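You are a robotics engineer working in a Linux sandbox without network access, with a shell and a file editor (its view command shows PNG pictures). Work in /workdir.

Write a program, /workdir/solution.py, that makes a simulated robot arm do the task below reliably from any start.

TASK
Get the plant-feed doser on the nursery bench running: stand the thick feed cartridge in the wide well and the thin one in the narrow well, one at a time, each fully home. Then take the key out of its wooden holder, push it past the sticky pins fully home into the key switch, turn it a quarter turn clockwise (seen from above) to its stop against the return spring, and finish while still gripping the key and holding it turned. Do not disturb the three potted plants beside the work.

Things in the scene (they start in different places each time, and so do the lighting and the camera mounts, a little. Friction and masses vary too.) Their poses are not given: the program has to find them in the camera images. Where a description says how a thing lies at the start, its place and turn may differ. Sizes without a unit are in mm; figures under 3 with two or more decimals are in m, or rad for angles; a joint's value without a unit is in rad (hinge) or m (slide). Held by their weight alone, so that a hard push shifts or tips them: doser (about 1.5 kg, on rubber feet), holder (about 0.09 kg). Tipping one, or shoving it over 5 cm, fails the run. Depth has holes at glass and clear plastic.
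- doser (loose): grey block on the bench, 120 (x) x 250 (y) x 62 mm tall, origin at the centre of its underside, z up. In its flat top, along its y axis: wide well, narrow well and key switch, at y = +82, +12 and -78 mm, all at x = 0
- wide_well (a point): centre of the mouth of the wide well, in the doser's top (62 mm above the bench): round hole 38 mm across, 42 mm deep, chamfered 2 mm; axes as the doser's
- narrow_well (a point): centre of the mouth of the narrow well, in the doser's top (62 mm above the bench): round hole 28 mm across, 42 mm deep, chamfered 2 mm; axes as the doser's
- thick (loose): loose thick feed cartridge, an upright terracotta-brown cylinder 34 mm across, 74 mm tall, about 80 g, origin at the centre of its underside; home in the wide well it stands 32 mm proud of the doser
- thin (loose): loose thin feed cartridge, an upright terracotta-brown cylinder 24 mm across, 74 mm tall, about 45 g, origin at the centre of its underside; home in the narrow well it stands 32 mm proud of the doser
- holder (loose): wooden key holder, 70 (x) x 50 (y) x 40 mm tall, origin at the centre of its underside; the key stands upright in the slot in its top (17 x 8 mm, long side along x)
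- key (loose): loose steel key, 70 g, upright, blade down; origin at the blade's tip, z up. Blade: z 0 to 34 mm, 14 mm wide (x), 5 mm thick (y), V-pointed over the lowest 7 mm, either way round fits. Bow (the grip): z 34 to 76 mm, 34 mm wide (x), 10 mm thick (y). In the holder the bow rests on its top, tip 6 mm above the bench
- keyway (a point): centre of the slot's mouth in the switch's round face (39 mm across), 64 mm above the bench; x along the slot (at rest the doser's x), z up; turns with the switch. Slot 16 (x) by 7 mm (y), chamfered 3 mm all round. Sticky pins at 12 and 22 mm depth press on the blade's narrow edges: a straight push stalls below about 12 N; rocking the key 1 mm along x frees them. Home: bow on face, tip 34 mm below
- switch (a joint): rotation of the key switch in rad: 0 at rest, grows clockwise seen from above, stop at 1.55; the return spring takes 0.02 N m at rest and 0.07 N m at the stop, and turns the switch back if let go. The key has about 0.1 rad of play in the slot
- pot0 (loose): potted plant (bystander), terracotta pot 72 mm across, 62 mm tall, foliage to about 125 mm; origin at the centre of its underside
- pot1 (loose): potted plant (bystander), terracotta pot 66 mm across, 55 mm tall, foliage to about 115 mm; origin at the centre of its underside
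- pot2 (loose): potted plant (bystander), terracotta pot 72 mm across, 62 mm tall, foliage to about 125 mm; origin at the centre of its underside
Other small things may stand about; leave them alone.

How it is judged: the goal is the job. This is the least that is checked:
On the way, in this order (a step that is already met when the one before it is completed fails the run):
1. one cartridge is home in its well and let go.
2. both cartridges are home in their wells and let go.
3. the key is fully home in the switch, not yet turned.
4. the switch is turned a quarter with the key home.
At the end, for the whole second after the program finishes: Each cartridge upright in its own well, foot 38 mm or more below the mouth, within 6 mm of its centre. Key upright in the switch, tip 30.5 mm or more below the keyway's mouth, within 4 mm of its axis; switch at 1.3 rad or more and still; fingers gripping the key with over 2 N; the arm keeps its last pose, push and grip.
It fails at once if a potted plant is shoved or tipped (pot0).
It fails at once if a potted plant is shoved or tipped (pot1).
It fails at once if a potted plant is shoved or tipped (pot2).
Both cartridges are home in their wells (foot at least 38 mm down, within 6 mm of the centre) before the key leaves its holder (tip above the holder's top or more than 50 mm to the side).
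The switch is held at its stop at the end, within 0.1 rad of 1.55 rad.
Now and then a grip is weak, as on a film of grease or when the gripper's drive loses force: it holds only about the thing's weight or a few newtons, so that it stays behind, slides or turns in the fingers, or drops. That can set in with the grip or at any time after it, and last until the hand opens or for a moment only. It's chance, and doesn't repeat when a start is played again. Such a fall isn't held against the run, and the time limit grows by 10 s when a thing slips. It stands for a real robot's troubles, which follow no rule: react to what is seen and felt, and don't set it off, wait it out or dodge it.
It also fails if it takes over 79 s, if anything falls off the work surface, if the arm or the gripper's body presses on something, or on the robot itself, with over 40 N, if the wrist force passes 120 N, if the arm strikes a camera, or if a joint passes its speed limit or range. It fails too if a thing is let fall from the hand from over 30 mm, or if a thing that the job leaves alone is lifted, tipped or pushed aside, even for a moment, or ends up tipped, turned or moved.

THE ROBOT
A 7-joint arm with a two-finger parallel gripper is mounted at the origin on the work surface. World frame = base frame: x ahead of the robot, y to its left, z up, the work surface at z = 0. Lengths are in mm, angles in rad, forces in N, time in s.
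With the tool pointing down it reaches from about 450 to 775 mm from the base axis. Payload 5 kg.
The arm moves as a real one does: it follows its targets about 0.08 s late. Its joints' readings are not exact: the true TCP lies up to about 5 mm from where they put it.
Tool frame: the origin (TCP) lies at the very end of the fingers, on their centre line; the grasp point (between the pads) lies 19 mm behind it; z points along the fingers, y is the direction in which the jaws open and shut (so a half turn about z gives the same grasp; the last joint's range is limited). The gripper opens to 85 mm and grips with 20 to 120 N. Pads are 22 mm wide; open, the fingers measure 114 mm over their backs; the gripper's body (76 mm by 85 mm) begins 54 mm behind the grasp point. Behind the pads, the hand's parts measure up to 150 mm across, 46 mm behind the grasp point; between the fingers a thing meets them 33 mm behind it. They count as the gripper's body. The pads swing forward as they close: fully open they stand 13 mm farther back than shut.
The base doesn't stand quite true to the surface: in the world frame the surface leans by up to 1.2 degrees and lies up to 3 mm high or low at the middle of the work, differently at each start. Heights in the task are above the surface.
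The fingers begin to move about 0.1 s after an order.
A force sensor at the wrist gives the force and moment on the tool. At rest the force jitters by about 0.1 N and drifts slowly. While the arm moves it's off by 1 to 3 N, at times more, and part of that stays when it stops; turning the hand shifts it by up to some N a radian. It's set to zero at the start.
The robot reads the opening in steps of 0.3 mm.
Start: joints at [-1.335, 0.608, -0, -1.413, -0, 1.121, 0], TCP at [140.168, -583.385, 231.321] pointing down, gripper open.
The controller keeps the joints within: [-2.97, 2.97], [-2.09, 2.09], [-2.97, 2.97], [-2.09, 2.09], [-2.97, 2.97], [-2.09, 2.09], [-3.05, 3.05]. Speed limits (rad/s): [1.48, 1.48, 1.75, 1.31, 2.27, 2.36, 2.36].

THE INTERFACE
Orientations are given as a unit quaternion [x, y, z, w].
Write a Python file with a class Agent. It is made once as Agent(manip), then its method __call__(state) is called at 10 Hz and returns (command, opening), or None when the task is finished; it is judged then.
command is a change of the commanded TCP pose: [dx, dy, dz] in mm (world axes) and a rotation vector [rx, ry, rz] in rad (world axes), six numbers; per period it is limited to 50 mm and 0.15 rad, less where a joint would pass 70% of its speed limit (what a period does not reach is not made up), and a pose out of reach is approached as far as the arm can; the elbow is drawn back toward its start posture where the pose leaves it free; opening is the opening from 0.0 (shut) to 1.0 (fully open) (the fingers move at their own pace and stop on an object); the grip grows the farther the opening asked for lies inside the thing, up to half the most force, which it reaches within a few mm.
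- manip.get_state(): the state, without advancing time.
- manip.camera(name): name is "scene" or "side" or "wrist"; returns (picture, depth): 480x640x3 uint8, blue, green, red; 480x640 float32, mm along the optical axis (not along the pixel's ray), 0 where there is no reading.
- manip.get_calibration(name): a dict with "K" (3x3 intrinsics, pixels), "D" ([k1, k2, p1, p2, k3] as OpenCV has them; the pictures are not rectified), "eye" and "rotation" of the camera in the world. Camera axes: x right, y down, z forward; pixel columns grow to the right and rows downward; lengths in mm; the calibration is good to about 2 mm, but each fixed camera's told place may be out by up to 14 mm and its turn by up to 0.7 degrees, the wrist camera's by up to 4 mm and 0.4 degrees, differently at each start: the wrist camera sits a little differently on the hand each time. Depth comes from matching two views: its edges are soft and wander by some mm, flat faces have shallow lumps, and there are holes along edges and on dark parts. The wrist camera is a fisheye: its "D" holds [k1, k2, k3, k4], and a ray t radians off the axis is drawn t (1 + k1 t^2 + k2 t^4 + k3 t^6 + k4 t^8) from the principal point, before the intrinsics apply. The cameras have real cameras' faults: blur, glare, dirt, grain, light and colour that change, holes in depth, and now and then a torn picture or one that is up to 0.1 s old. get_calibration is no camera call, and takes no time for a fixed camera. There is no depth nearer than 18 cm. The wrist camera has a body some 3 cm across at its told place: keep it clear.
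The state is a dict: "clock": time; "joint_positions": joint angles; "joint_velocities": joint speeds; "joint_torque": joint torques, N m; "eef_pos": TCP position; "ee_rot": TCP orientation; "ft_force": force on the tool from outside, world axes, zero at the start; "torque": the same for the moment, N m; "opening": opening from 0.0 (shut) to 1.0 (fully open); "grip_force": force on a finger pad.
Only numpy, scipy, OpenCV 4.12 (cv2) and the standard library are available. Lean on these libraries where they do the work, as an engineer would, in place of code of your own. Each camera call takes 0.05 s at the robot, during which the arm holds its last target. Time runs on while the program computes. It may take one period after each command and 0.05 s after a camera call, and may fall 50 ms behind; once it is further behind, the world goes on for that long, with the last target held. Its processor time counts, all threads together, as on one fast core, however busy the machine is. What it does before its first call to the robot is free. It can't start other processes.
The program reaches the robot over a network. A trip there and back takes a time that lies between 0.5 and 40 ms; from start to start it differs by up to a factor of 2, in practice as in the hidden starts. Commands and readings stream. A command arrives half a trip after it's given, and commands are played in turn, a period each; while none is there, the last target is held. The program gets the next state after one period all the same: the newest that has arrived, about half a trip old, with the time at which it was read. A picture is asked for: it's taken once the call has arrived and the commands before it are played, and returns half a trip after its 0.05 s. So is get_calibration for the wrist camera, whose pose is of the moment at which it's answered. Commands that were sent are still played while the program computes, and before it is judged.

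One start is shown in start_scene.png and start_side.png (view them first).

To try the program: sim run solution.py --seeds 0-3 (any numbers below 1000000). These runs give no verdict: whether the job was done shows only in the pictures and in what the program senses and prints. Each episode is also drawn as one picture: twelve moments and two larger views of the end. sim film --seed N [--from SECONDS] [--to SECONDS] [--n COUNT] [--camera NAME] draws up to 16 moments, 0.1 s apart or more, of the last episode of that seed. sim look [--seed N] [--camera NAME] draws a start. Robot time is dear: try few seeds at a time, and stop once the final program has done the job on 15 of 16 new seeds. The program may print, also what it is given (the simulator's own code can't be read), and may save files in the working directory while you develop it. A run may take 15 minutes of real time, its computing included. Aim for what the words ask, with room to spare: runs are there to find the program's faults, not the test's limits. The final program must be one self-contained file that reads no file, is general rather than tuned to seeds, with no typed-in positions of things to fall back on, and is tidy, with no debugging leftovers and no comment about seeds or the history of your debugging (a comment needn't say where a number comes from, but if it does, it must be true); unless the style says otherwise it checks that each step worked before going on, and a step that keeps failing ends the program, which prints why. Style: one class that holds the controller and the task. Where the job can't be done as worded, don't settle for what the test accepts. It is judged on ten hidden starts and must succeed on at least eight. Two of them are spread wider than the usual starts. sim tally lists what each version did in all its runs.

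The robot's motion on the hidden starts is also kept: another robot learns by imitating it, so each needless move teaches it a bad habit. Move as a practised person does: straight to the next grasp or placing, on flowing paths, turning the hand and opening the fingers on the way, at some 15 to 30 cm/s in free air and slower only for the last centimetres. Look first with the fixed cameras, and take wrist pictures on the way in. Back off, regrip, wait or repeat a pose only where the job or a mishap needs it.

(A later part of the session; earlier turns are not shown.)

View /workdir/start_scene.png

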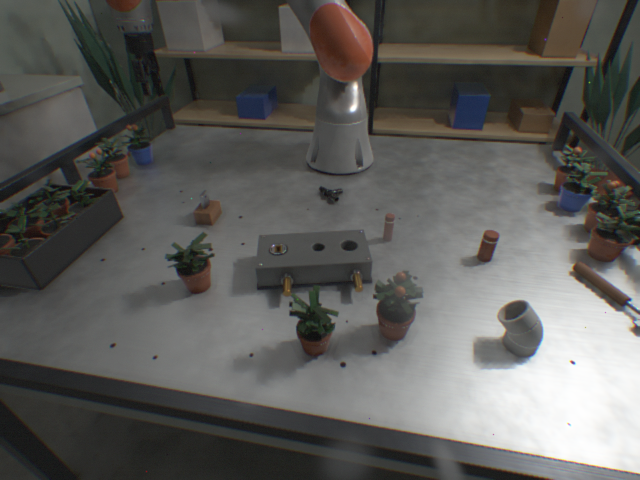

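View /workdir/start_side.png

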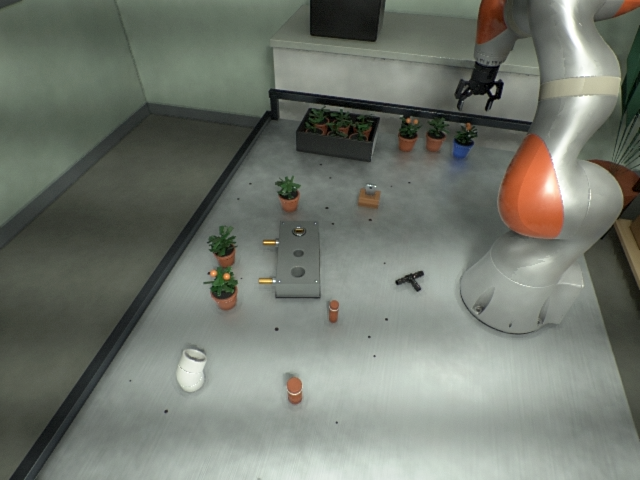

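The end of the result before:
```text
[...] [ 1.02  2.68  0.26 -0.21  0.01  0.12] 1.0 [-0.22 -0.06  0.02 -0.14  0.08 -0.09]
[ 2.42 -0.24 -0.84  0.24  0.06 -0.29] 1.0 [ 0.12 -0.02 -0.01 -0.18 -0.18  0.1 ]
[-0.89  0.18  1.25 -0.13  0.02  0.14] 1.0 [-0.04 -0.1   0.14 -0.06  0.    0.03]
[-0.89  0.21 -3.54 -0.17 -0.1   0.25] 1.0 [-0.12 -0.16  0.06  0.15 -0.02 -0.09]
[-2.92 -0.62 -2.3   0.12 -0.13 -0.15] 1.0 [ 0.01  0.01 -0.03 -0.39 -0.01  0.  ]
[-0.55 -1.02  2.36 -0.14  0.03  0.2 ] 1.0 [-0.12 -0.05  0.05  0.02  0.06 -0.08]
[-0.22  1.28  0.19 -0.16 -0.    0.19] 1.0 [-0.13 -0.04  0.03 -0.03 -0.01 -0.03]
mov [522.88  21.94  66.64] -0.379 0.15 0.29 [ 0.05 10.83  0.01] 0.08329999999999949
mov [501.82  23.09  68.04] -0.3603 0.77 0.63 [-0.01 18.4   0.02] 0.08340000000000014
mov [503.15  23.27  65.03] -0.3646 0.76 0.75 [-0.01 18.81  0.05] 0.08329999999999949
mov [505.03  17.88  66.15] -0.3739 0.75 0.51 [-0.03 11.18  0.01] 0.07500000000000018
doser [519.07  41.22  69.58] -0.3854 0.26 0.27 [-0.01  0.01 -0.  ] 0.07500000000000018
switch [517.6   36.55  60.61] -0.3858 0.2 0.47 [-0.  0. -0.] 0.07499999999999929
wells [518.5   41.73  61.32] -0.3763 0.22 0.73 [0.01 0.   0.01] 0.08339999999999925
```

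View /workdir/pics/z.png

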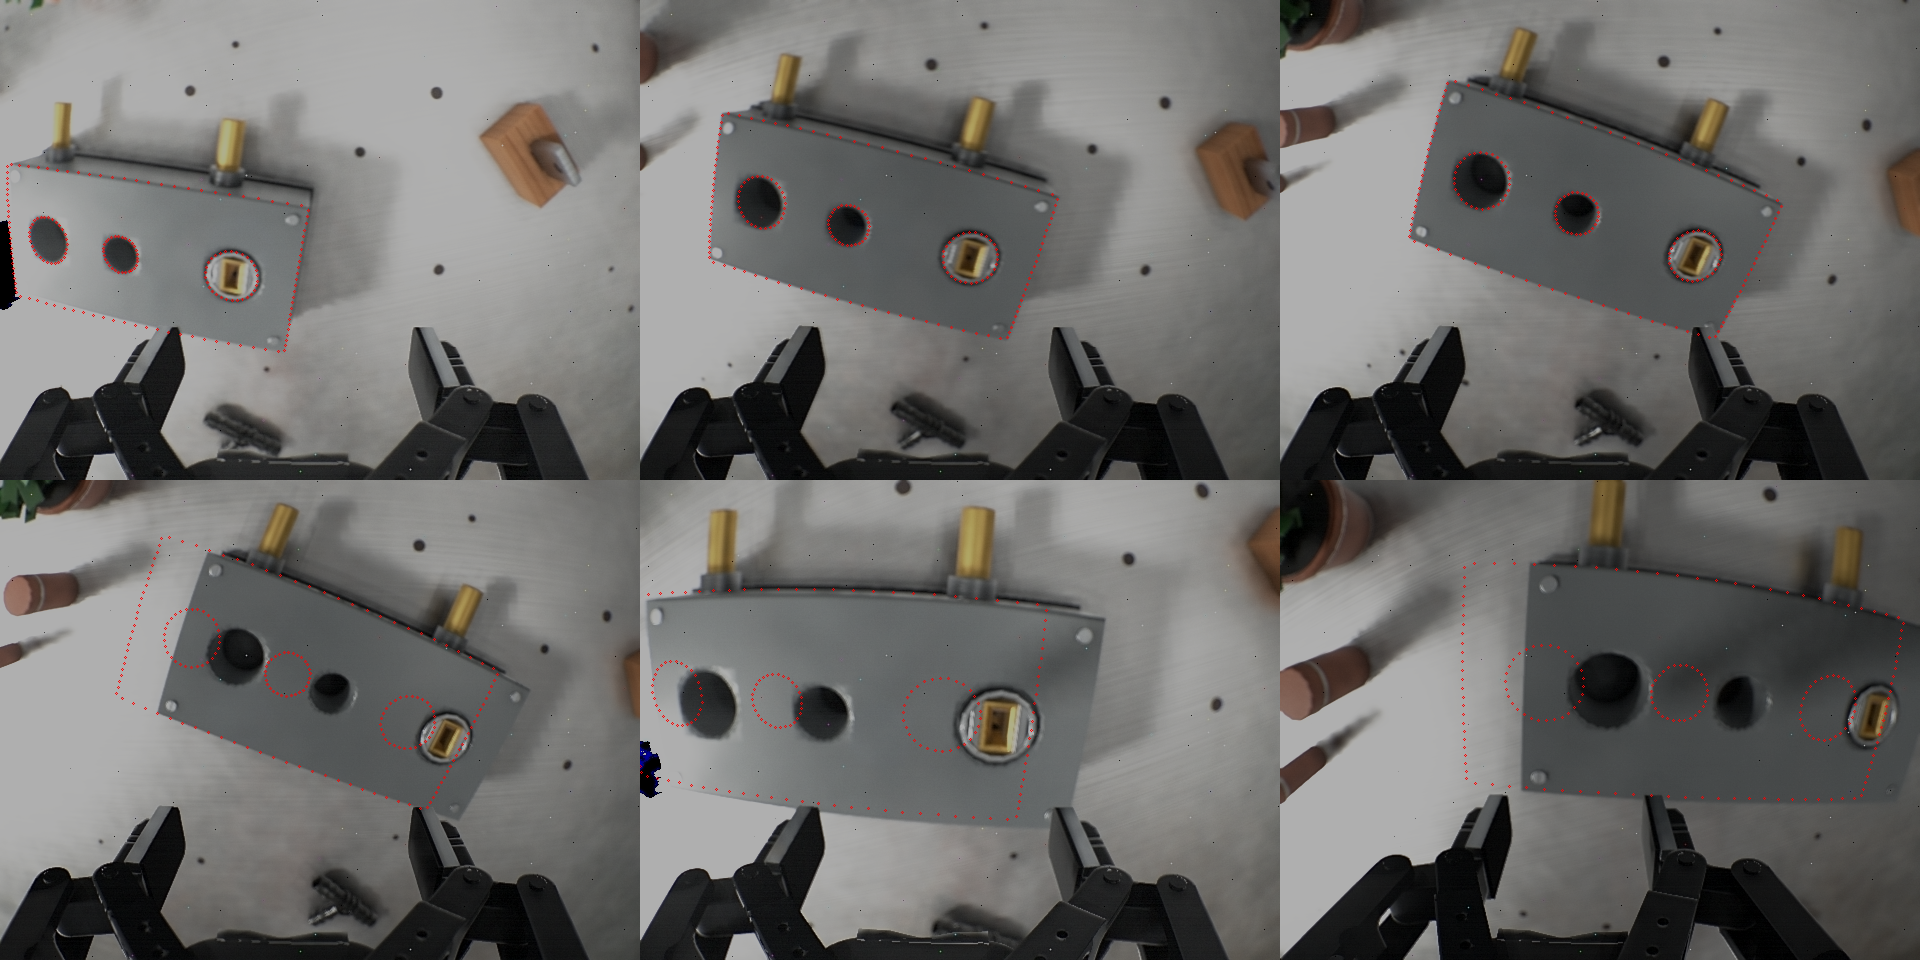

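```bash
cd /workdir; cat > v8.py <<'E'
import pickle,glob,numpy as np,cv2
from scipy.spatial.transform import Rotation as R
D=[pickle.load(open('data/s%d.pkl'%i,'rb')) for i in range(8)]
def cloud(dep,c):
    u,v=np.meshgrid(np.arange(640.),np.arange(480.))
    n=cv2.undistortPoints(np.stack([u,v],-1).reshape(-1,1,2),c['K'],c['D']).reshape(480,640,2)
    p=np.dstack([n,np.ones((480,640))])*dep[...,None]
    return p@R.from_quat(c['rotation']).as_matrix().T+c['eye']
rows=[]
for i in (0,3,4,5,6):
    d=D[i];row=[]
    for n,(x0,y0) in [('scene',(130,150)),('side',(150,130))]:
        im,dep=d[n][0]
        P=cloud(dep,d[n+'_cal']); ok=(dep>0)&(P[...,0]>250)&(P[...,0]<900)&(abs(P[...,1])<520)
        Q=P[ok]; m=abs(Q[:,2])<30
        for t in (15,8,5,4):
            A=np.c_[Q[:,0],Q[:,1],np.ones(len(Q))]
            w=np.linalg.lstsq(A[m],Q[m,2],rcond=None)[0]; h=Q[:,2]-A@w; m=abs(h)<t
        H=(P[...,2]-P[...,:2]@w[:2]-w[2])*(dep>0)
        f=cv2.GaussianBlur(im,(0,0),.8).astype('f4')+8; f/=np.median(f[ok][m]/f[ok][m].mean(1)[:,None],0)
        red=(f[...,2]-f[...,1])/(f[...,2]+f[...,1])
        W=360 if n=='scene' else 270
        for a in (np.clip(red*800,0,255),np.clip(H*2,0,255)):
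            row.append(cv2.resize(cv2.applyColorMap(a.astype('u1'),cv2.COLORMAP_TURBO)[y0:y0+270,x0:x0+W],None,fx=1.55,fy=1.55,interpolation=0))
    rows.append(np.hstack(row))
cv2.imwrite('pics/h.png',np.vstack(rows))
E
python3 v8.py
```

View /workdir/pics/h.png

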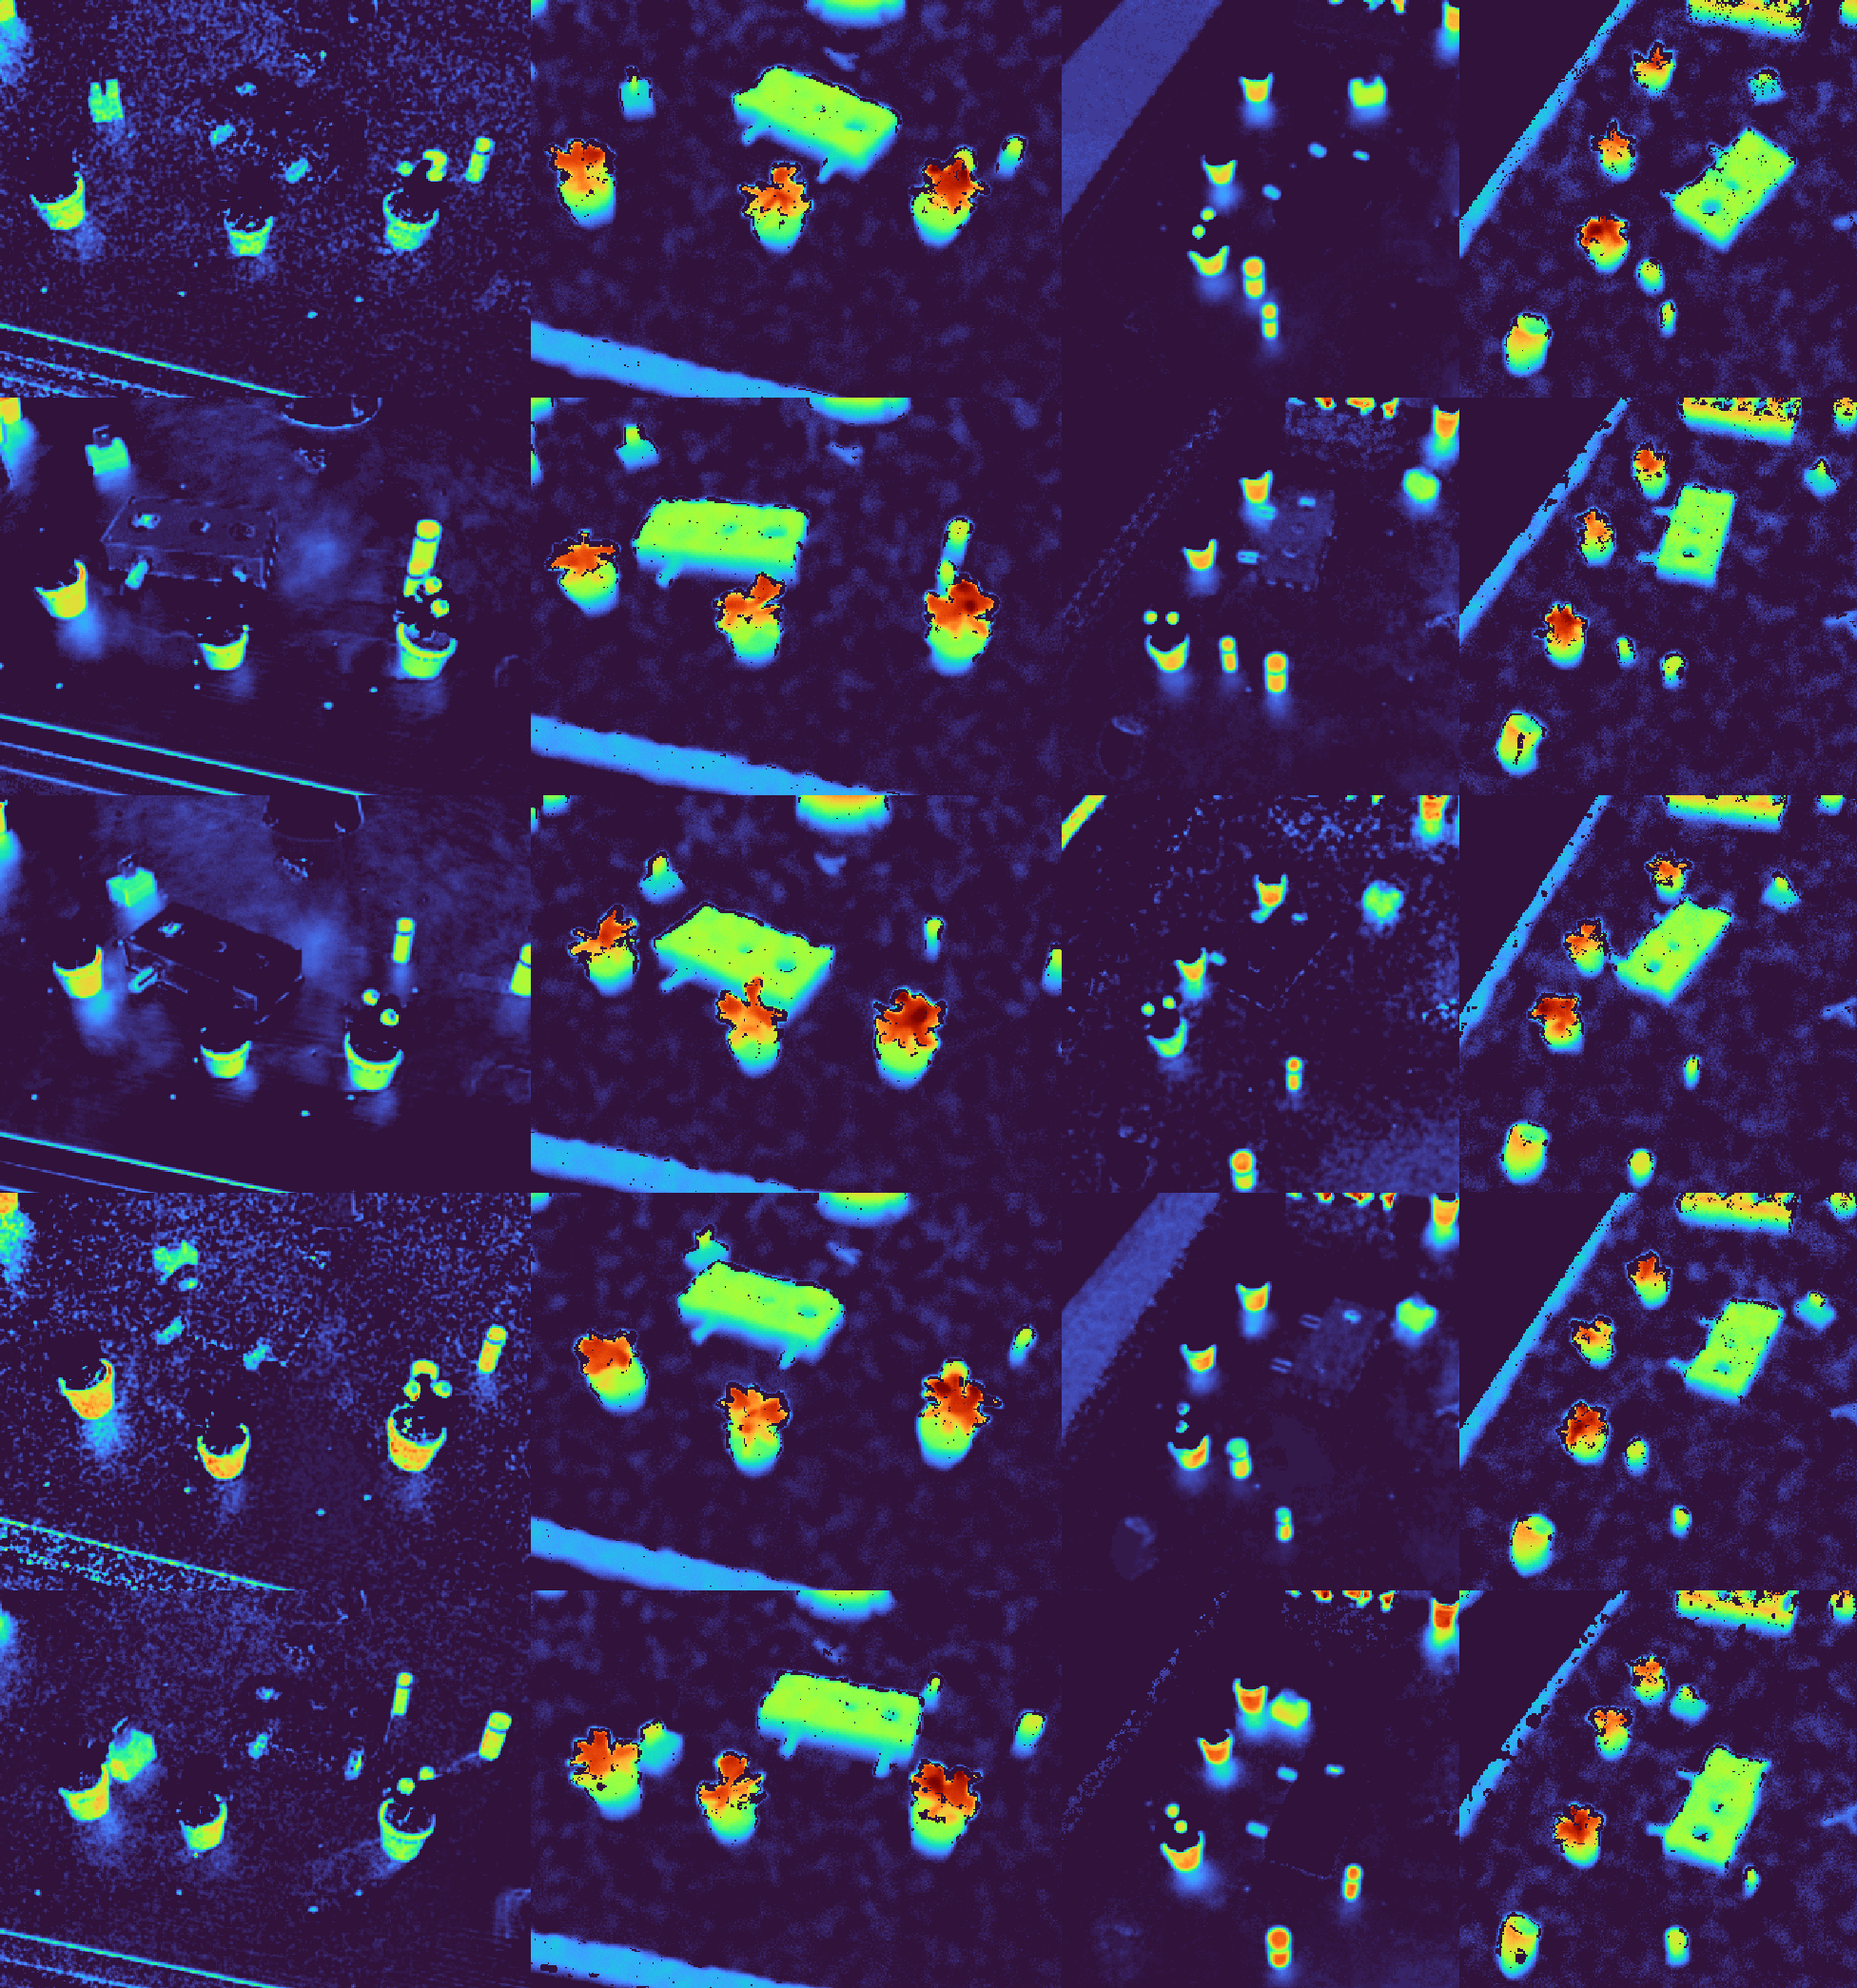

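```bash
cd /workdir; cat > solution.py <<'E'
"""Load the plant-feed doser with both cartridges, then insert and turn its key.

Lengths are in mm, angles in rad, forces in N. All work is done in the bench frame: the world
frame, turned so that the bench is level. The task is a generator that yields once a period.
"""
from types import SimpleNamespace as Record

import cv2
import numpy as np
from scipy.spatial.transform import Rotation

PERIOD = 0.1
UP = np.array([0.0, 0.0, 1.0])

# The robot.
SPEED_LIMITS = np.array([1.48, 1.48, 1.75, 1.31, 2.27, 2.36, 2.36])
LINKS = (360, 0, 420, 0, 400, 0, 299)  # from each joint to the next, the last to the TCP
JOINT_AXES = ((0, 0, 1), (0, 1, 0), (0, 0, 1), (0, -1, 0), (0, 0, 1), (0, 1, 0), (0, 0, 1))
MAX_OPENING = 85.0
SHUTTER_LAG = 0.05  # from the taking of a picture to the state that arrives with it
PAD_TIP, PAD_HALF_WIDTH, PAD_HALF_GAP = -16.2, 9.7, 42.3  # the open pads as the camera sees them

# The motion.
CRUISE, ACCELERATION = 280.0, 700.0
MM_PER_RAD = 220.0  # weight of turning in the length of a path
NEAREST = 480.0  # paths bend around the base at this distance

# The things.
DOSER = (120.0, 250.0, 62.0)
HOLDER = (70.0, 50.0, 40.0)
WELL_Y = {34: 82.0, 24: 12.0}  # by the diameter of the cartridge
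WELL_DEPTH, CARTRIDGE_HEIGHT = 42.0, 74.0
KEYWAY = np.array([0.0, -78.0, 2.0])  # from the centre of the doser's top
BLADE, KEY_HEIGHT, KEY_IN_HOLDER = 34.0, 76.0, 6.0
STOP = 1.55
CARTRIDGE_GRIP, KEY_GRIP = 49.0, 43.0  # height of the fingertips above the thing's lower end

# The channels of a prepared picture.
GREY, RED, YELLOW = np.eye(3)
CELL = 4.0  # of the maps seen from above
MAP_ORIGIN, MAP_SHAPE = np.array([0.0, -640.0]), (250, 320)


class Agent:
    def __init__(self, manip):
        self.manip = manip
        self.level = Rotation.identity()  # from the world frame to the bench frame
        self.lenses = {}
        self.held = None
        self.width = MAX_OPENING
        self.speed = 0.0
        self.task = self._run()

    def __call__(self, state):
        self._sense(state)
        try:
            return next(self.task, None)
        except RuntimeError as reason:
            self._say(f"giving up: {reason}")
            return None

    # ------------------------------------------------------------------ the task

    def _run(self):
        self._calibrate_wrist()
        self._survey()
        passing = [(self.holder.pos, self._see_holder)]
        for cartridge in self.cartridges:
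            yield from self._pick_cartridge(cartridge, passing)
            passing = []
            yield from self._place_cartridge(cartridge)
        yield from self._pick_key()
        yield from self._insert_key()
        yield from self._turn_key()
        self._say("done")

    def _pick_cartridge(self, cartridge, passing):
        yaw = self._roomiest_yaw(cartridge.pos, CARTRIDGE_GRIP, 54.0)
        goal = lambda: (cartridge.pos + CARTRIDGE_GRIP * UP, self._down(yaw))
        see = lambda view: self._see_cartridge(view, cartridge)
        yield from self._travel(goal, 35, see, lambda: cartridge.diameter + 20, passing=passing)
        yield from self._close()
        self.held = Record(tip=self.rot.inv().apply(cartridge.pos - self.pos) * [1, 0, 1],
                           half=(cartridge.diameter / 2,) * 2)
        self._say(f"gripped {self.gap:.1f} {self.held.tip.round(1)}")

    def _place_cartridge(self, cartridge):
        yaw = self.doser.yaw
        mouth = lambda: self._on_doser([0, WELL_Y[cartridge.diameter], 0])
        goal = lambda: (mouth() + 6 * UP - self._down(yaw).apply(self.held.tip), self._down(yaw))
        yield from self._travel(goal, 12, self._see_doser, end_speed=30)
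        tare = self.force
        self._say("mouth")
        while self.force[2] - tare[2] < 4:
            depth = mouth()[2] - (self.pos + self.rot.apply(self.held.tip))[2]
            speed = 30 if depth < 4 else np.clip(3 * (WELL_DEPTH - depth), 8, 70)
            yield self._command(self.pos - speed * PERIOD * UP)
        self._say(f"bottom {mouth()[2] - (self.tcp + self.rot.apply(self.held.tip))[2]:.1f}")
        yield from self._open(cartridge.diameter + 14)

    def _pick_key(self):
        yaw = lambda: self.holder.yaw + np.pi * np.round((self.doser.yaw - self.holder.yaw) / np.pi)
        grip = (KEY_IN_HOLDER + KEY_GRIP - HOLDER[2]) * UP
        goal = lambda: (self.holder.pos + grip, self._down(yaw()))
        yield from self._travel(goal, 42, self._see_holder, lambda: 30, lift=32)
        yield from self._close()
        self.held = Record(tip=np.array([0, 0, KEY_GRIP]), half=(17, 5))
        self._say(f"gripped {self.gap:.1f}")

    def _insert_key(self):
        mouth = lambda: self._on_doser(KEYWAY)
        goal = lambda: (mouth() + (5 + KEY_GRIP) * UP, self._down(self.doser.yaw))
        yield from self._travel(goal, 12, self._see_doser, lift=40, end_speed=20)
        tare = self.force
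        self._say("mouth")
        for _ in range(60):
            depth = mouth()[2] - self.tcp[2] + KEY_GRIP
            push = self.force[2] - tare[2]
            if push > 28 or depth > 38:
                break
            yield self._command(self.pos - (1.5 if push < 3 and depth < 28 else 0.5) * UP)
        self._say(f"home {depth:.1f}")
        self._look("wrist")
        while self.force[2] - tare[2] > 10:
            yield self._command(self.pos + 0.2 * UP)

    def _turn_key(self):
        tare, turned = self.torque[2], 0
        while self.torque[2] - tare < 0.25 and turned < 1.85:
            step = 0.08 if turned < 1.4 else 0.015
            turned += step
            yield self._command(self.pos, Rotation.from_rotvec(-step * UP) * self.rot)
        self._say(f"turned {turned:.2f}")
        for _ in range(5):
            yield self._command(self.pos)
        self._look("wrist")

    # ------------------------------------------------------------------ the controller

    def _sense(self, state):
        self.state = state
        self.tcp = self.level.apply(state["eef_pos"])
        self.force = self.level.apply(state["ft_force"])
        self.torque = self.level.apply(state["torque"])
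        self.gap = state["opening"] * MAX_OPENING

    def _say(self, text):
        print(f"[{self.state['clock']:5.1f} s] {text}")

    def _command(self, pos, rot=None):
        """The command that takes the commanded pose to the one given."""
        rot = self.rot if rot is None else rot
        twist = self._twist(pos, rot)
        self.pos, self.rot = pos, rot
        return twist, self.width / MAX_OPENING

    def _twist(self, pos, rot):
        return self.level.inv().apply([pos - self.pos, (rot * self.rot.inv()).as_rotvec()]).ravel()

    def _joint_effort(self, twist):
        """The largest share of a joint's speed limit that a twist takes within one period."""
        frame, point, axes, origins = np.eye(3), np.zeros(3), [], []
        for angle, axis, link in zip(self.state["joint_positions"], JOINT_AXES, LINKS):
            axes.append(frame @ axis)
            origins.append(point)
            frame = frame @ cv2.Rodrigues(angle * np.array(axis, float))[0]
            point = point + link * frame[:, 2]
        jacobian = np.hstack([np.cross(axes, point - np.array(origins)), axes]).T
        return np.max(np.abs(np.linalg.pinv(jacobian) @ twist) / (SPEED_LIMITS * PERIOD))

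    @staticmethod
    def _down(yaw):
        return Rotation.from_euler("xz", [np.pi, yaw])

    def _close(self):
        self.width = 0.0
        for _ in range(20):
            before = self.gap
            yield self._command(self.pos)
            if self.state["grip_force"] > 15 and abs(self.gap - before) < 0.7:
                return

    def _open(self, width):
        self.width, self.held = width, None
        start = self.gap
        for _ in range(15):
            yield self._command(self.pos)
            if self.gap > start + 3:
                return

    def _plan(self, goal, lift, drop):
        """A path that rises straight, arches over what stands in the way and comes down straight.

        Returns its points and, for each, the share of the way across that is done there.
        """
        start, end = self.pos + lift * UP, goal + drop * UP
        u = np.linspace(0, 1, 80)
        across = u * u * (3 - 2 * u)
        flat = start[:2] + across[:, None] * (end - start)[:2]
        radius = np.linalg.norm(flat, axis=1)
        bend = np.sin(np.pi * across)
        lack = min(NEAREST, radius[0], radius[-1]) - radius
        flat *= (1 + bend * np.max(np.maximum(lack, 0) / np.maximum(bend, 0.3)) / radius)[:, None]

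        hang = self.held.tip[2] if self.held else 0.0
        floor = self.bench_z + hang + 20 + self.skyline[self._cells(flat)]
        away = np.minimum(np.linalg.norm(flat - flat[0], axis=1),
                          np.linalg.norm(flat - flat[-1], axis=1)) > 45
        base = (1 - u) ** 3 * start[2] + u ** 3 * end[2]
        arch = 3 * u * (1 - u)
        span = np.linalg.norm((end - start)[:2])
        apex = max(start[2], end[2] + min(0.4 * span, 90), *((floor - base)[away] / arch[away]))
        points = np.vstack([self.pos, np.c_[flat, base + arch * apex], goal])
        return points, np.r_[0, across, 1]

    def _travel(self, goal, drop, see=None, width=None, lift=20, end_speed=0.0, passing=()):
        """Move to goal(), which see() keeps up to date with wrist pictures taken on the way in."""
        end, end_rot = goal()
        points, across = self._plan(end, lift, drop)
        start_rot, turn = self.rot, (end_rot * self.rot.inv()).as_rotvec()
        steps = np.c_[np.diff(points, axis=0), np.diff(across) * np.linalg.norm(turn) * MM_PER_RAD]
        marks = np.r_[0, np.cumsum(np.linalg.norm(steps, axis=1) + 1e-9)]
        entry = marks[-1] - drop
        looks = [(marks[np.argmin(np.linalg.norm(points[:, :2] - spot[:2], axis=1))], look)
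                 for spot, look in passing]
        if see:
            looks += [(entry - 95, see), (entry - 22, see)]
        done, shift = 0.0, np.zeros(6)

        def pose(mark):
            pos = np.array([np.interp(mark, marks, column) for column in points.T])
            rot = Rotation.from_rotvec(np.interp(mark, marks, across) * turn) * start_rot
            return pos + shift[:3], Rotation.from_rotvec(shift[3:]) * rot

        while True:
            if looks and done >= looks[0][0]:
                looks.pop(0)[1](self._look("wrist"))
            if width and done > lift:
                self.width = width()
            pos, rot = goal()
            error = np.r_[pos - end, (rot * end_rot.inv()).as_rotvec()] - shift
            size = np.linalg.norm(error * np.repeat([1, MM_PER_RAD], 3))
            if done >= marks[-1] and size < 0.01:
                self.speed = end_speed
                return
            shift += error * min(1.0, np.clip(0.5 * size, 1.5, 14) / max(size, 1e-9))
            left = marks[-1] - done
            self.speed = min(CRUISE, self.speed + ACCELERATION * PERIOD,
                             max(end_speed, 25) + 2.6 * left)
            advance = min(self.speed * PERIOD, left if not end_speed else np.inf)
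            if size > 3:
                advance = min(advance, max(entry - done, 0) / (1 + size / 10))
            effort = self._joint_effort(self._twist(*pose(done + advance)))
            advance *= min(1.0, 0.56 / max(effort, 1e-9))
            self.speed = advance / PERIOD
            done += advance
            yield self._command(*pose(done))

    def _roomiest_yaw(self, spot, height, width):
        """The turn of the hand nearest to the doser's that leaves room around a grip at spot."""
        offsets = self.obstacles - [spot[0], spot[1], 0]
        distance = np.linalg.norm(offsets[:, :2], axis=1)
        offsets = offsets[(distance > 35) & (distance < 130)] - height * UP
        parts = ((11, width / 2 + 9, 0), (14, width / 2 + 16, 12), (20, 75, 58), (38, 43, 73))

        def merit(turn):
            local = Rotation.from_rotvec(-(self.doser.yaw + turn) * UP).apply(offsets)
            room = 25.0
            for half_x, half_y, rise in parts:
                gaps = np.c_[np.abs(local[:, :2]) - [half_x, half_y], rise - local[:, 2]]
                outside = np.linalg.norm(np.maximum(gaps, 0), axis=1)
                room = np.min(outside + np.minimum(gaps.max(axis=1), 0), initial=room)
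            return room - 4 * abs(turn)

        return self.doser.yaw + max(np.linspace(-1.5, 1.5, 21), key=merit)

    # ------------------------------------------------------------------ pictures

    def _lens(self, name, calibration):
        """Intrinsics of a camera, with the ray of each pixel scaled to unit depth."""
        K, D = calibration["K"], calibration["D"]
        pixels = np.mgrid[:480, :640][::-1].reshape(2, -1).T[:, None].astype(float)
        undistort = cv2.fisheye.undistortPoints if name == "wrist" else cv2.undistortPoints
        rays = undistort(np.ascontiguousarray(pixels), K, D).reshape(480, 640, 2)
        return Record(K=K, D=D, rays=np.dstack([rays, np.ones((480, 640))]).astype(np.float32),
                      eye=calibration["eye"], rot=Rotation.from_quat(calibration["rotation"]))

    def _look(self, name):
        """Take a picture: its channels, its points in the bench frame and their heights."""
        before = self.manip.get_state()
        picture, depth = self.manip.camera(name)
        lens = self.lenses[name]
        view = Record(lens=lens)
        if name == "wrist":
            after = self.manip.get_state()
            back = min(1.0, SHUTTER_LAG / max(after["clock"] - before["clock"], 1e-3))
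            first, last = (Rotation.from_quat(state["ee_rot"]) for state in (before, after))
            view.hand = self.level * Rotation.from_rotvec(back * (first * last.inv()).as_rotvec()) * last
            view.tcp = self.level.apply(back * before["eef_pos"] + (1 - back) * after["eef_pos"])
            view.eye, view.rot = view.tcp + view.hand.apply(lens.eye), view.hand * lens.rot
        else:
            view.eye, view.rot = self.level.apply(lens.eye), self.level * lens.rot
        stride = 2 if name == "wrist" else 1
        valid = np.zeros(depth.shape, bool)
        valid[::stride, ::stride] = depth[::stride, ::stride] > 0
        points = view.rot.apply(lens.rays[valid] * depth[valid][:, None]) + view.eye
        near = (np.abs(points[:, 2]) < 220) & (np.hypot(points[:, 0], points[:, 1]) < 900)
        view.points = points[near]
        view.areas = (depth[valid][near] * stride / lens.K[0, 0]) ** 2
        view.plane = self._fit_bench(view.points)
        view.heights = view.points[:, 2] - view.points[:, :2] @ view.plane[:2] - view.plane[2]

        smooth = cv2.GaussianBlur(cv2.medianBlur(picture, 3).astype(np.float32), (0, 0), 0.8) + 8
        bench = smooth[valid][near][np.abs(view.heights) < 4][::20]
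        white = np.median(bench / bench.mean(axis=1, keepdims=True), axis=0)
        blue, green, red = (channel / gain for channel, gain in zip(cv2.split(smooth), white))
        view.channels = cv2.merge([np.sqrt((blue + green + red) / 75),
                                   3 * (red - green) / (red + green),
                                   2 * (green - blue) / (green + blue)])
        view.colours = view.channels[valid][near]
        return view

    @staticmethod
    def _fit_bench(points):
        """The bench as z = a x + b y + c."""
        points = points[np.abs(points[:, 2]) < 40][::7]
        if len(points) < 100:
            raise RuntimeError("the bench is not in the picture")
        terms = np.c_[points[:, :2], np.ones(len(points))]
        plane = np.array([0, 0, np.median(points[:, 2])])
        for band in (15, 8, 4, 3):
            close = np.abs(terms @ plane - points[:, 2]) < band
            plane = np.linalg.lstsq(terms[close], points[close, 2], rcond=None)[0]
        return plane

    @staticmethod
    def _project(lens, points):
        """Pixels of points given in the wrist camera's frame."""
        flat = np.ascontiguousarray(points[..., :2] / np.maximum(points[..., 2:], 1)).reshape(-1, 1, 2)
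        return cv2.fisheye.distortPoints(flat, lens.K, lens.D).reshape(points.shape[:-1] + (2,))

    def _pixels(self, view, points):
        return self._project(view.lens, (points - view.eye) @ view.rot.as_matrix())

    @staticmethod
    def _cells(points):
        index = ((points[..., :2] - MAP_ORIGIN) / CELL).astype(int)
        return tuple(np.clip(index, 0, np.array(MAP_SHAPE) - 1).T)

    def _map(self, points, values=1.0, merge=np.add):
        grid = np.zeros(MAP_SHAPE, np.float32)
        merge.at(grid, self._cells(points), np.asarray(values, np.float32))
        grid[[0, -1]] = grid[:, [0, -1]] = 0
        return grid

    @staticmethod
    def _peak(grid):
        index = np.unravel_index(np.argmax(grid), grid.shape)
        return MAP_ORIGIN + (np.array(index) + 0.5) * CELL

    # ------------------------------------------------------------------ coarse finding

    def _survey(self):
        """Find the things and map the obstacles with the two fixed cameras."""
        for name in ("side", "scene"):
            self.lenses[name] = self._lens(name, self.manip.get_calibration(name))
        views = [self._look("side"), self._look("scene")]
        found = [self._match_top(view, DOSER, np.arange(-1.6, 1.5, 0.07)) for view in views]
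        centre = np.mean([box.pos for box in found], axis=0)
        for view, box in zip(views, found):
            view.points[:, :2] += (centre - box.pos)[:2]
        self.doser = Record(pos=np.r_[centre[:2], self.bench_z + DOSER[2]], yaw=found[0].yaw, seen=False)
        points = np.vstack([np.c_[view.points[:, :2], view.heights] for view in views])
        dip = [np.mean(np.minimum(points[np.linalg.norm(
            points[:, :2] - self._on_doser([0, side * WELL_Y[34], 0])[:2], axis=1) < 16, 2], DOSER[2]))
            for side in (1, -1)]
        if dip[1] < dip[0]:
            self.doser.yaw -= np.pi * np.sign(self.doser.yaw)

        tall = self._map(points[points[:, 2] > 92]) > 0
        from_tall = CELL * cv2.distanceTransform((~tall).astype(np.uint8), cv2.DIST_L2, 3)
        blobs = []
        for view in views:
            local = Rotation.from_rotvec(-self.doser.yaw * UP).apply(view.points - self.doser.pos)
            radius = np.linalg.norm(view.points[:, :2], axis=1)
            red = ((view.colours @ RED > 0.2) & (view.colours @ (RED - 0.8 * YELLOW) > 0)
                   & (view.heights > 15) & (view.heights < 88) & (radius > 350) & (radius < 850)
                   & (np.abs(local[:, :2]) > np.array(DOSER[:2]) / 2 + 8).any(axis=1)
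                   & (from_tall[self._cells(view.points)] > 24))
            blobs.append(np.c_[view.points[red, :2], view.heights[red], view.areas[red]])
        blobs = np.vstack(blobs)
        spots = []
        for _ in range(2):
            grid = self._map(blobs, blobs[:, 3] * np.where(blobs[:, 2] > 48, 1, 0))
            spot = self._peak(cv2.GaussianBlur(grid, (0, 0), 2.5))
            near = np.linalg.norm(blobs[:, :2] - spot, axis=1) < 32
            self._say(f"cart {spot} {blobs[near,3].sum():.0f} hi {blobs[near&(blobs[:,2]>48),3].sum():.0f}")
            spots.append(spot)
            blobs = blobs[~near]
        self.cartridges = [Record(pos=np.r_[spot, self.bench_z], diameter=34, seen=False) for spot in spots]
        grid = self._map(blobs, blobs[:, 3] * np.where(blobs[:, 2] < 48, 1, -1))
        spot = self._peak(cv2.GaussianBlur(grid, (0, 0), 5))
        near = np.linalg.norm(blobs[:, :2] - spot, axis=1) < 45
        self._say(f"holder {spot} {blobs[near,3].sum():.0f} hi {blobs[near&(blobs[:,2]>48),3].sum():.0f} rest {blobs[~near,3].sum():.0f} hi {blobs[~near&(blobs[:,2]>48),3].sum():.0f}")
        self.holder = Record(pos=np.r_[spot, self.bench_z + HOLDER[2]], yaw=0.0, seen=False)
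        self._say(f"doser {found[0].pos.round()} {found[1].pos.round()} {found[0].yaw:.2f} {found[1].yaw:.2f} {found[0].score:.2f} {found[1].score:.2f} dip {np.round(dip,1)}")

        density = cv2.blur(self._map(points[points[:, 2] > 25]), (3, 3))
        self.obstacles = points[(points[:, 2] > 25) & (density[self._cells(points)] > 1.0)]
        self.skyline = cv2.dilate(self._map(self.obstacles, self.obstacles[:, 2], np.maximum),
                                  cv2.getStructuringElement(cv2.MORPH_ELLIPSE, (23, 23)))

    def _match_top(self, view, size, yaws, near=None):
        """The best place for a box's top face among the points of a view."""
        on = self._map(view.points[np.abs(view.heights - size[2]) < 7]) > 0
        off = self._map(view.points[view.heights < size[2] - 25]) > 0
        evidence = np.where(on, 1, -1.0 * off).astype(np.float32)
        half = int(np.hypot(*size[:2]) / 2 / CELL) + 5
        evidence = np.pad(evidence, half)
        corner, reach = np.zeros(2, int), np.array(MAP_SHAPE)
        if near is not None:
            corner = np.maximum(np.array(self._cells(near)) - 14, 0)
            reach = (29, 29)
        window = evidence[corner[0]:corner[0] + reach[0] + 2 * half,
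                          corner[1]:corner[1] + reach[1] + 2 * half]
        x, y = np.mgrid[-half:half + 1, -half:half + 1] * CELL
        best = Record(score=-np.inf)
        for yaw in yaws:
            beyond = np.maximum(np.abs(x * np.cos(yaw) + y * np.sin(yaw)) - size[0] / 2,
                                np.abs(y * np.cos(yaw) - x * np.sin(yaw)) - size[1] / 2)
            kernel = (np.clip(-beyond / 3, -1, 1) * (beyond < 16)).astype(np.float32)
            scores = cv2.matchTemplate(window, kernel, cv2.TM_CCORR) / np.abs(kernel).sum()
            if scores.max() > best.score:
                spot = self._peak(scores) + corner * CELL
                best = Record(score=scores.max(), yaw=yaw, pos=np.r_[spot, view.plane @ [*spot, 1] + size[2]])
        return best

    def _on_doser(self, point):
        return self.doser.pos + Rotation.from_rotvec(self.doser.yaw * UP).apply(point)

    # ------------------------------------------------------------------ fine finding

    @staticmethod
    def _segments(corners, closed=True):
        """A polygon cut into pieces of at most 4 mm, as pairs of points."""
        corners = np.asarray(corners, float)
        pieces = []
        for a, b in zip(corners, np.roll(corners, -1, axis=0) if closed else corners[1:]):
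            line = np.linspace(a, b, int(np.linalg.norm(b - a) / 4) + 2)
            pieces.append(np.stack([line[:-1], line[1:]], axis=1))
        return np.concatenate(pieces)

    @staticmethod
    def _circle(radius, centre=(0, 0, 0)):
        angles = np.linspace(0, 2 * np.pi, 36, endpoint=False)
        return radius * np.c_[np.cos(angles), np.sin(angles), 0 * angles] + centre

    @staticmethod
    def _rectangle(size, centre=(0, 0, 0)):
        return np.array([[1, -1, 0], [1, 1, 0], [-1, 1, 0], [-1, -1, 0]]) * [size[0] / 2, size[1] / 2, 0] + centre

    def _silhouette(self, corners, pixels):
        """The outline of a convex body, given its corners and where they are drawn."""
        return self._segments(corners[cv2.convexHull(pixels.astype(np.float32), clockwise=True,
                                                     returnPoints=False)[:, 0]])

    @staticmethod
    def _fit_edges(channels, draw, contrast, guess, spread, reaches):
        """Fit a model's outline to the edges of a picture.

        draw(parameters) gives the outline's pieces in pixels, anticlockwise. contrast holds for
        each piece the mix of channels that rises across it outward; its fourth column marks the
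        pieces across which it may as well fall. spread is the uncertainty of the guess. Returns
        the parameters, and which pieces were in sight and which lie on an edge.
        """
        guess, spread = np.asarray(guess, float), np.asarray(spread, float)
        fitted = guess.copy()
        for reach in reaches:
            pieces = draw(fitted)
            middle, along = pieces.mean(axis=1), pieces[:, 1] - pieces[:, 0]
            normal = along[:, ::-1] * [-1, 1] / (np.linalg.norm(along, axis=1)[:, None] + 1e-9)
            offsets = np.arange(-reach - 1, reach + 1.1, 0.5)
            probes = (middle[:, None] + offsets[:, None] * normal[:, None]).astype(np.float32)
            samples = cv2.remap(channels, probes, None, cv2.INTER_LINEAR, borderValue=(np.nan,) * 3)
            profile = np.einsum("nkc,nc->nk", samples, contrast[:, :3])
            rise = profile[:, 4:] - profile[:, :-4]
            in_sight = np.isfinite(rise).all(axis=1)
            rise = np.nan_to_num(np.where(contrast[:, 3:], np.abs(rise), rise))
            peak = np.clip(rise.argmax(axis=1), 1, rise.shape[1] - 2)
            a, b, c = (rise[np.arange(len(peak)), peak + k] for k in (-1, 0, 1))
            usable = in_sight & (b > 0.025) & (b >= a) & (b >= c)
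            found = usable * (offsets[peak + 2] + 0.25 * (a - c) / np.minimum(a - 2 * b + c, -1e-6))
            slopes = np.stack([((draw(fitted + nudge).mean(axis=1) - middle) * normal).sum(axis=1) * 100
                               for nudge in np.diag(spread / 100)], axis=1)
            weights = usable * 1.0
            for round_ in range(1, 7):
                step = np.linalg.solve((slopes.T * weights) @ slopes + np.eye(len(guess)),
                                       (slopes.T * weights) @ found + (guess - fitted) / spread)
                misses = found - slopes @ step
                weights = usable / (1 + (misses / max(0.7, reach / 4 / round_)) ** 2)
            fitted += step * spread
        return fitted, in_sight, usable & (np.abs(misses) < 1.5)

    def _calibrate_wrist(self):
        """Correct the wrist camera's mount by where it sees the open pads, and level the frame."""
        lens = self.lenses["wrist"] = self._lens("wrist", self.manip.get_calibration("wrist"))
        hand = Rotation.from_quat(self.state["ee_rot"])
        lens.eye, lens.rot = hand.inv().apply(lens.eye - self.tcp), hand.inv() * lens.rot
        x, y, z = PAD_HALF_WIDTH, PAD_HALF_GAP, PAD_TIP
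        edges = ([[x, y + 1.5, z], [x, y + 6, z]], [[3 - x, y, z], [x - 3, y, z]],
                 [[-x, y, z - 22], [-x, y, z - 3]])
        pad = np.concatenate([np.stack([line[:-1], line[1:]], axis=1)
                              for line in (np.linspace(*edge, 13) for edge in edges)])
        pads = np.concatenate([pad, pad[:, ::-1] * [1, -1, 1]])
        draw = lambda p: self._project(lens, (pads - lens.eye - p[:3]) @ (Rotation.from_rotvec(p[3:]) * lens.rot).as_matrix())
        for _ in range(4):
            view = self._look("wrist")
            error, _, on_edge = self._fit_edges(view.channels, draw, np.tile([*-GREY, 0], (len(pads), 1)),
                                                np.zeros(6), [2, 2, 2, 0.002, 0.002, 0.002], (16, 6, 4, 4))
            if on_edge.mean() > 0.75:
                lens.eye, lens.rot = lens.eye + error[:3], Rotation.from_rotvec(error[3:]) * lens.rot
                break
        self._say(f"mount {error.round(3)} {on_edge.mean():.2f}")
        self.level = Rotation.align_vectors([UP], [[-view.plane[0], -view.plane[1], 1]])[0]
        self.bench_z = view.plane[2]
        self._sense(self.state)
        self.pos, self.rot = self.tcp, self.level * hand

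    def _unhidden(self, view):
        """The channels of a wrist picture, blanked where the hand or what it holds is seen."""
        bodies = [np.vstack([self._rectangle((24, self.gap + 20), (0, 0, 1)),
                             self._rectangle((50, 160), (0, 0, -55)), self._rectangle((4, 200), (-60, 0, -55))])]
        if self.held:
            size = 2 * np.array(self.held.half) + 4
            bodies.append(np.vstack([self._rectangle(size, self.held.tip + 2 * UP), self._rectangle(size)]))
        mask = np.zeros(view.channels.shape[:2], np.uint8)
        for body in bodies:
            pixels = self._pixels(view, view.tcp + view.hand.apply(body))
            cv2.fillConvexPoly(mask, cv2.convexHull(pixels.astype(np.int32)), 1)
        return np.where(mask[..., None], np.float32(np.nan), view.channels)

    def _fit_upright(self, view, outline, contrast, pos, yaw, spread, reaches):
        """Fit place and turn of an upright thing; returns them, and the share of edges that agree."""
        draw = lambda p: self._pixels(view, outline @ Rotation.from_rotvec(-p[3] * UP).as_matrix() + p[:3])
        contrast = np.broadcast_to(contrast, (len(outline), 4))
        fitted, in_sight, on_edge = self._fit_edges(self._unhidden(view), draw, contrast,
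                                                    [*pos, yaw], spread, reaches)
        view.drawn = draw(fitted), in_sight, on_edge
        return fitted[:3], fitted[3], on_edge.sum() / max(in_sight.sum(), 0.4 * len(outline))

    def _see_doser(self, view):
        guess = self._match_top(view, DOSER, self.doser.yaw + np.linspace(-0.12, 0.12, 7), self.doser.pos)
        parts = [(self._rectangle(DOSER), (*GREY, 1)), (self._circle(19.5, KEYWAY), (*-GREY, 0)),
                 (self._rectangle((22, 13), KEYWAY), (*-YELLOW, 0))]
        parts += [(self._circle(d / 2 + 3, (0, y, -1)), (*GREY, 0)) for d, y in WELL_Y.items()]
        outlines = [self._segments(corners) for corners, _ in parts]
        contrast = np.repeat([mix for _, mix in parts], [len(o) for o in outlines], axis=0)
        pos, yaw, quality = self._fit_upright(view, np.concatenate(outlines), contrast, guess.pos, guess.yaw,
                                              (5, 5, 2, 0.03), (14, 7, 4, 3))
        self._say(f"doser {guess.pos.round(1)} {guess.score:.2f} -> {pos.round(2)} {yaw:.4f} q {quality:.2f}")
        if quality > 0.45:
            self.doser = Record(pos=pos, yaw=yaw, seen=True)

    def _see_holder(self, view):
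        guess = self._match_top(view, HOLDER, np.arange(-1.6, 1.5, 0.1), self.holder.pos)
        corners = np.vstack([self._rectangle(HOLDER), self._rectangle(HOLDER, -HOLDER[2] * UP)])
        outline = self._silhouette(corners, self._pixels(
            view, Rotation.from_rotvec(guess.yaw * UP).apply(corners) + guess.pos))
        pos, yaw, quality = self._fit_upright(view, outline, (*-RED, 0), guess.pos, guess.yaw,
                                              (4, 4, 0.3, 0.1), (10, 5, 3))
        self._say(f"holder {guess.pos.round(1)} {guess.score:.2f} -> {pos.round(2)} {yaw:.4f} q {quality:.2f}")
        if quality > 0.45:
            self.holder = Record(pos=pos, yaw=yaw, seen=True)

    def _see_cartridge(self, view, cartridge):
        top = view.points[(np.abs(view.heights - CARTRIDGE_HEIGHT) < 5) & (view.colours @ RED > 0.15)]
        if len(top) == 0:
            return
        distance = np.linalg.norm(top[:, :2] - cartridge.pos[:2], axis=1)
        centre = top[np.argsort(distance)[:30]].mean(axis=0)
        for radius in (36, 24):
            centre = top[np.linalg.norm(top - centre, axis=1) < radius].mean(axis=0)
        foot = np.r_[centre[:2], view.plane @ [*centre[:2], 1]]
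        fits = []
        for diameter in WELL_Y:
            corners = np.vstack([self._circle(diameter / 2), self._circle(diameter / 2, CARTRIDGE_HEIGHT * UP)])
            outline = self._silhouette(corners, self._pixels(view, corners + foot))
            pos, _, quality = self._fit_upright(view, outline, (*-RED, 0), foot, 0, (3, 3, 0.3, 1e-3), (7, 4, 3))
            fits.append((quality, diameter, pos, view.drawn))
        quality, diameter, pos, view.drawn = max(fits, key=lambda fit: fit[0])
        self._say(f"cartridge {foot.round(1)} top {centre[2]-foot[2]:.1f} -> {pos.round(2)} {diameter} q {fits[0][0]:.2f} {fits[1][0]:.2f}")
        if quality > 0.45:
            cartridge.pos, cartridge.diameter, cartridge.seen = pos, diameter, True
E
cat > devtail.py <<'E'

import pickle as _pk, time as _tm
_Base = Agent
class _Rec:
    def __init__(s, m): s.m=m; s.pics=[]; s.cal={}
    def get_state(s): return s.m.get_state()
    def get_calibration(s,n): c=s.m.get_calibration(n); s.cal.setdefault(n,c); return c
    def camera(s,n):
        a=s.m.get_state(); r=s.m.camera(n); s.pics.append(dict(name=n,im=r[0],d=r[1],a=a,b=s.m.get_state())); return r
class Agent(_Base):
    def __init__(s,m):
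        s.rec=_Rec(m); s.log=[]; s.views=[]; s.said=[]; super().__init__(s.rec)
    def _look(s,n,*a,**k):
        v=super()._look(n,*a,**k); s.rec.pics[-1]['held']=s.held and dict(vars(s.held)); s.views.append((s.rec.pics[-1],v)); return v
    def _say(s,t): s.said.append((s.state['clock'],t)); super()._say(t)
    def dump(s):
        for p,v in s.views: p['drawn']=getattr(v,'drawn',None)
        e=s.rec.cal['scene']['eye']
        _pk.dump(dict(log=s.log,pics=s.rec.pics,cal=s.rec.cal,said=s.said),open('data/r_%.2f_%.2f.pkl'%(e[0],e[1]),'wb'))
        print('log r_%.2f_%.2f'%(e[0],e[1]),'max cpu',np.sort([l['cpu'] for l in s.log])[-4:].round(3))
    def __call__(s,st):
        t=_tm.process_time()
        try: c=super().__call__(st)
        except Exception:
            import traceback; traceback.print_exc(); print(traceback.format_exc()); c=None
        s.log.append(dict(st,cmd=s.pos.copy(),tcp=s.tcp,width=s.width,cpu=_tm.process_time()-t,cyaw=s.rot.as_euler('xyz')[2]))
        if c is None or st['clock']>78: s.dump(); return None
        return c
E
cat > off.py <<'E'
import pickle,sys,numpy as np,cv2,time,glob
np.set_printoptions(suppress=True,linewidth=200)
import solution as S
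class M:
    def __init__(s,d): s.d=d
    def get_state(s): return s.d['state']
    def get_calibration(s,n): return s.d[n+'_cal']
    def camera(s,n): return s.d[n][0]
if __name__=='__main__':
  for i in range(8):
    d=pickle.load(open('data/s%d.pkl'%i,'rb')); a=S.Agent(M(d)); a._sense(d['state']); t=time.process_time(); a._calibrate_wrist(); t1=time.process_time(); a._survey(); print(i,t1-t,time.process_time()-t1)
E
OMP_NUM_THREADS=1 python3 off.py
```

```text
[  0.0 s] mount [ 1.459 -0.874  1.035 -0.002  0.     0.003] 1.00
[  0.0 s] cart [586. 266.] 1868 hi 1239
[  0.0 s] cart [538. 330.] 1890 hi 877
[  0.0 s] holder [ 514. -302.] 4993 hi 144 rest 20950 hi 9704
[  0.0 s] doser [498.  14.  42.] [502.  14.  77.] -0.41 -0.41 0.66 0.71 dip [45.  61.2]
0 0.05104330899999998 0.32015303100000003
[  0.0 s] mount [ 0.973  2.747  0.33  -0.001  0.     0.001] 1.00
[  0.0 s] cart [530. 346.] 3254 hi 1753
[  0.0 s] cart [594. 358.] 2174 hi 1073
[  0.0 s] holder [ 574. -390.] 5617 hi 80 rest 22628 hi 9520
[  0.0 s] doser [638.  46.  65.] [650.  46.  64.] 0.36 0.36 0.68 0.73 dip [45.3 60.8]
1 0.034258599000000056 0.32994092099999994
[  0.0 s] mount [ 2.389 -0.284 -0.724  0.002  0.    -0.002] 1.00
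[  0.0 s] cart [590. 370.] 3186 hi 1620
[  0.0 s] cart [454. 254.] 1644 hi 636
[  0.0 s] holder [ 434. -234.] 5562 hi 34 rest 22298 hi 9950
[  0.0 s] doser [658.  78.  58.] [638.  74.  55.] -0.34 -0.34 0.66 0.73 dip [48.3 61.5]
2 0.051080228999999866 0.342096744
[  0.0 s] mount [-0.946  0.198  1.331 -0.001  0.     0.001] 1.00
[  0.0 s] cart [550. 242.] 3092 hi 1665
[  0.0 s] cart [642. 226.] 1689 hi 964
[  0.0 s] holder [ 382. -378.] 5549 hi 279 rest 23674 hi 11112
[  0.0 s] doser [ 606. -122.   58.] [ 610. -126.   45.] 0.08 0.08 0.59 0.73 dip [49.4 60.9]
3 0.04270708900000009 0.34268917599999993
[  0.0 s] mount [-0.996  0.192 -3.448 -0.001 -0.     0.002] 1.00
[  0.0 s] cart [550. 418.] 3374 hi 1765
[  0.0 s] cart [514. 230.] 1942 hi 873
[  0.0 s] holder [ 434. -274.] 5495 hi 57 rest 20795 hi 9641
[  0.0 s] doser [618. -58.  60.] [610. -54.  81.] -0.34 -0.34 0.63 0.71 dip [48.8 61. ]
4 0.06161828100000011 0.35996631300000015
[  0.0 s] mount [-3.087 -0.658 -2.265  0.001 -0.001 -0.001] 1.00
[  0.0 s] cart [626. 238.] 1830 hi 1160
[  0.0 s] cart [518. 334.] 1817 hi 939
[  0.0 s] holder [ 378. -238.] 5714 hi 220 rest 23495 hi 11383
[  0.0 s] doser [518. -86.  54.] [522. -90.  68.] -0.20 -0.13 0.62 0.69 dip [50.5 61.6]
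5 0.039517954999999994 0.3398706119999999
[  0.0 s] mount [-0.629 -1.01   2.503 -0.001  0.     0.002] 1.00
[  0.0 s] cart [506. 374.] 3398 hi 1840
[  0.0 s] cart [418. 226.] 1725 hi 633
[  0.0 s] holder [ 654. -174.] 5677 hi 337 rest 21719 hi 9762
[  0.0 s] doser [506.  82.  75.] [514.  70.  76.] -0.13 -0.13 0.70 0.71 dip [50.1 61.7]
6 0.04280930999999999 0.33567826799999967
[  0.0 s] mount [-0.307  1.271  0.314 -0.001  0.     0.001] 1.00
[  0.0 s] cart [442. 390.] 3235 hi 1767
[  0.0 s] cart [582. 422.] 2055 hi 952
[  0.0 s] holder [ 526. -370.] 5276 hi 0 rest 21589 hi 9132
[  0.0 s] doser [630. -42.  67.] [622. -50.  64.] -0.27 -0.20 0.63 0.72 dip [50.8 61.7]
7 0.04406406099999982 0.32442005399999996
```

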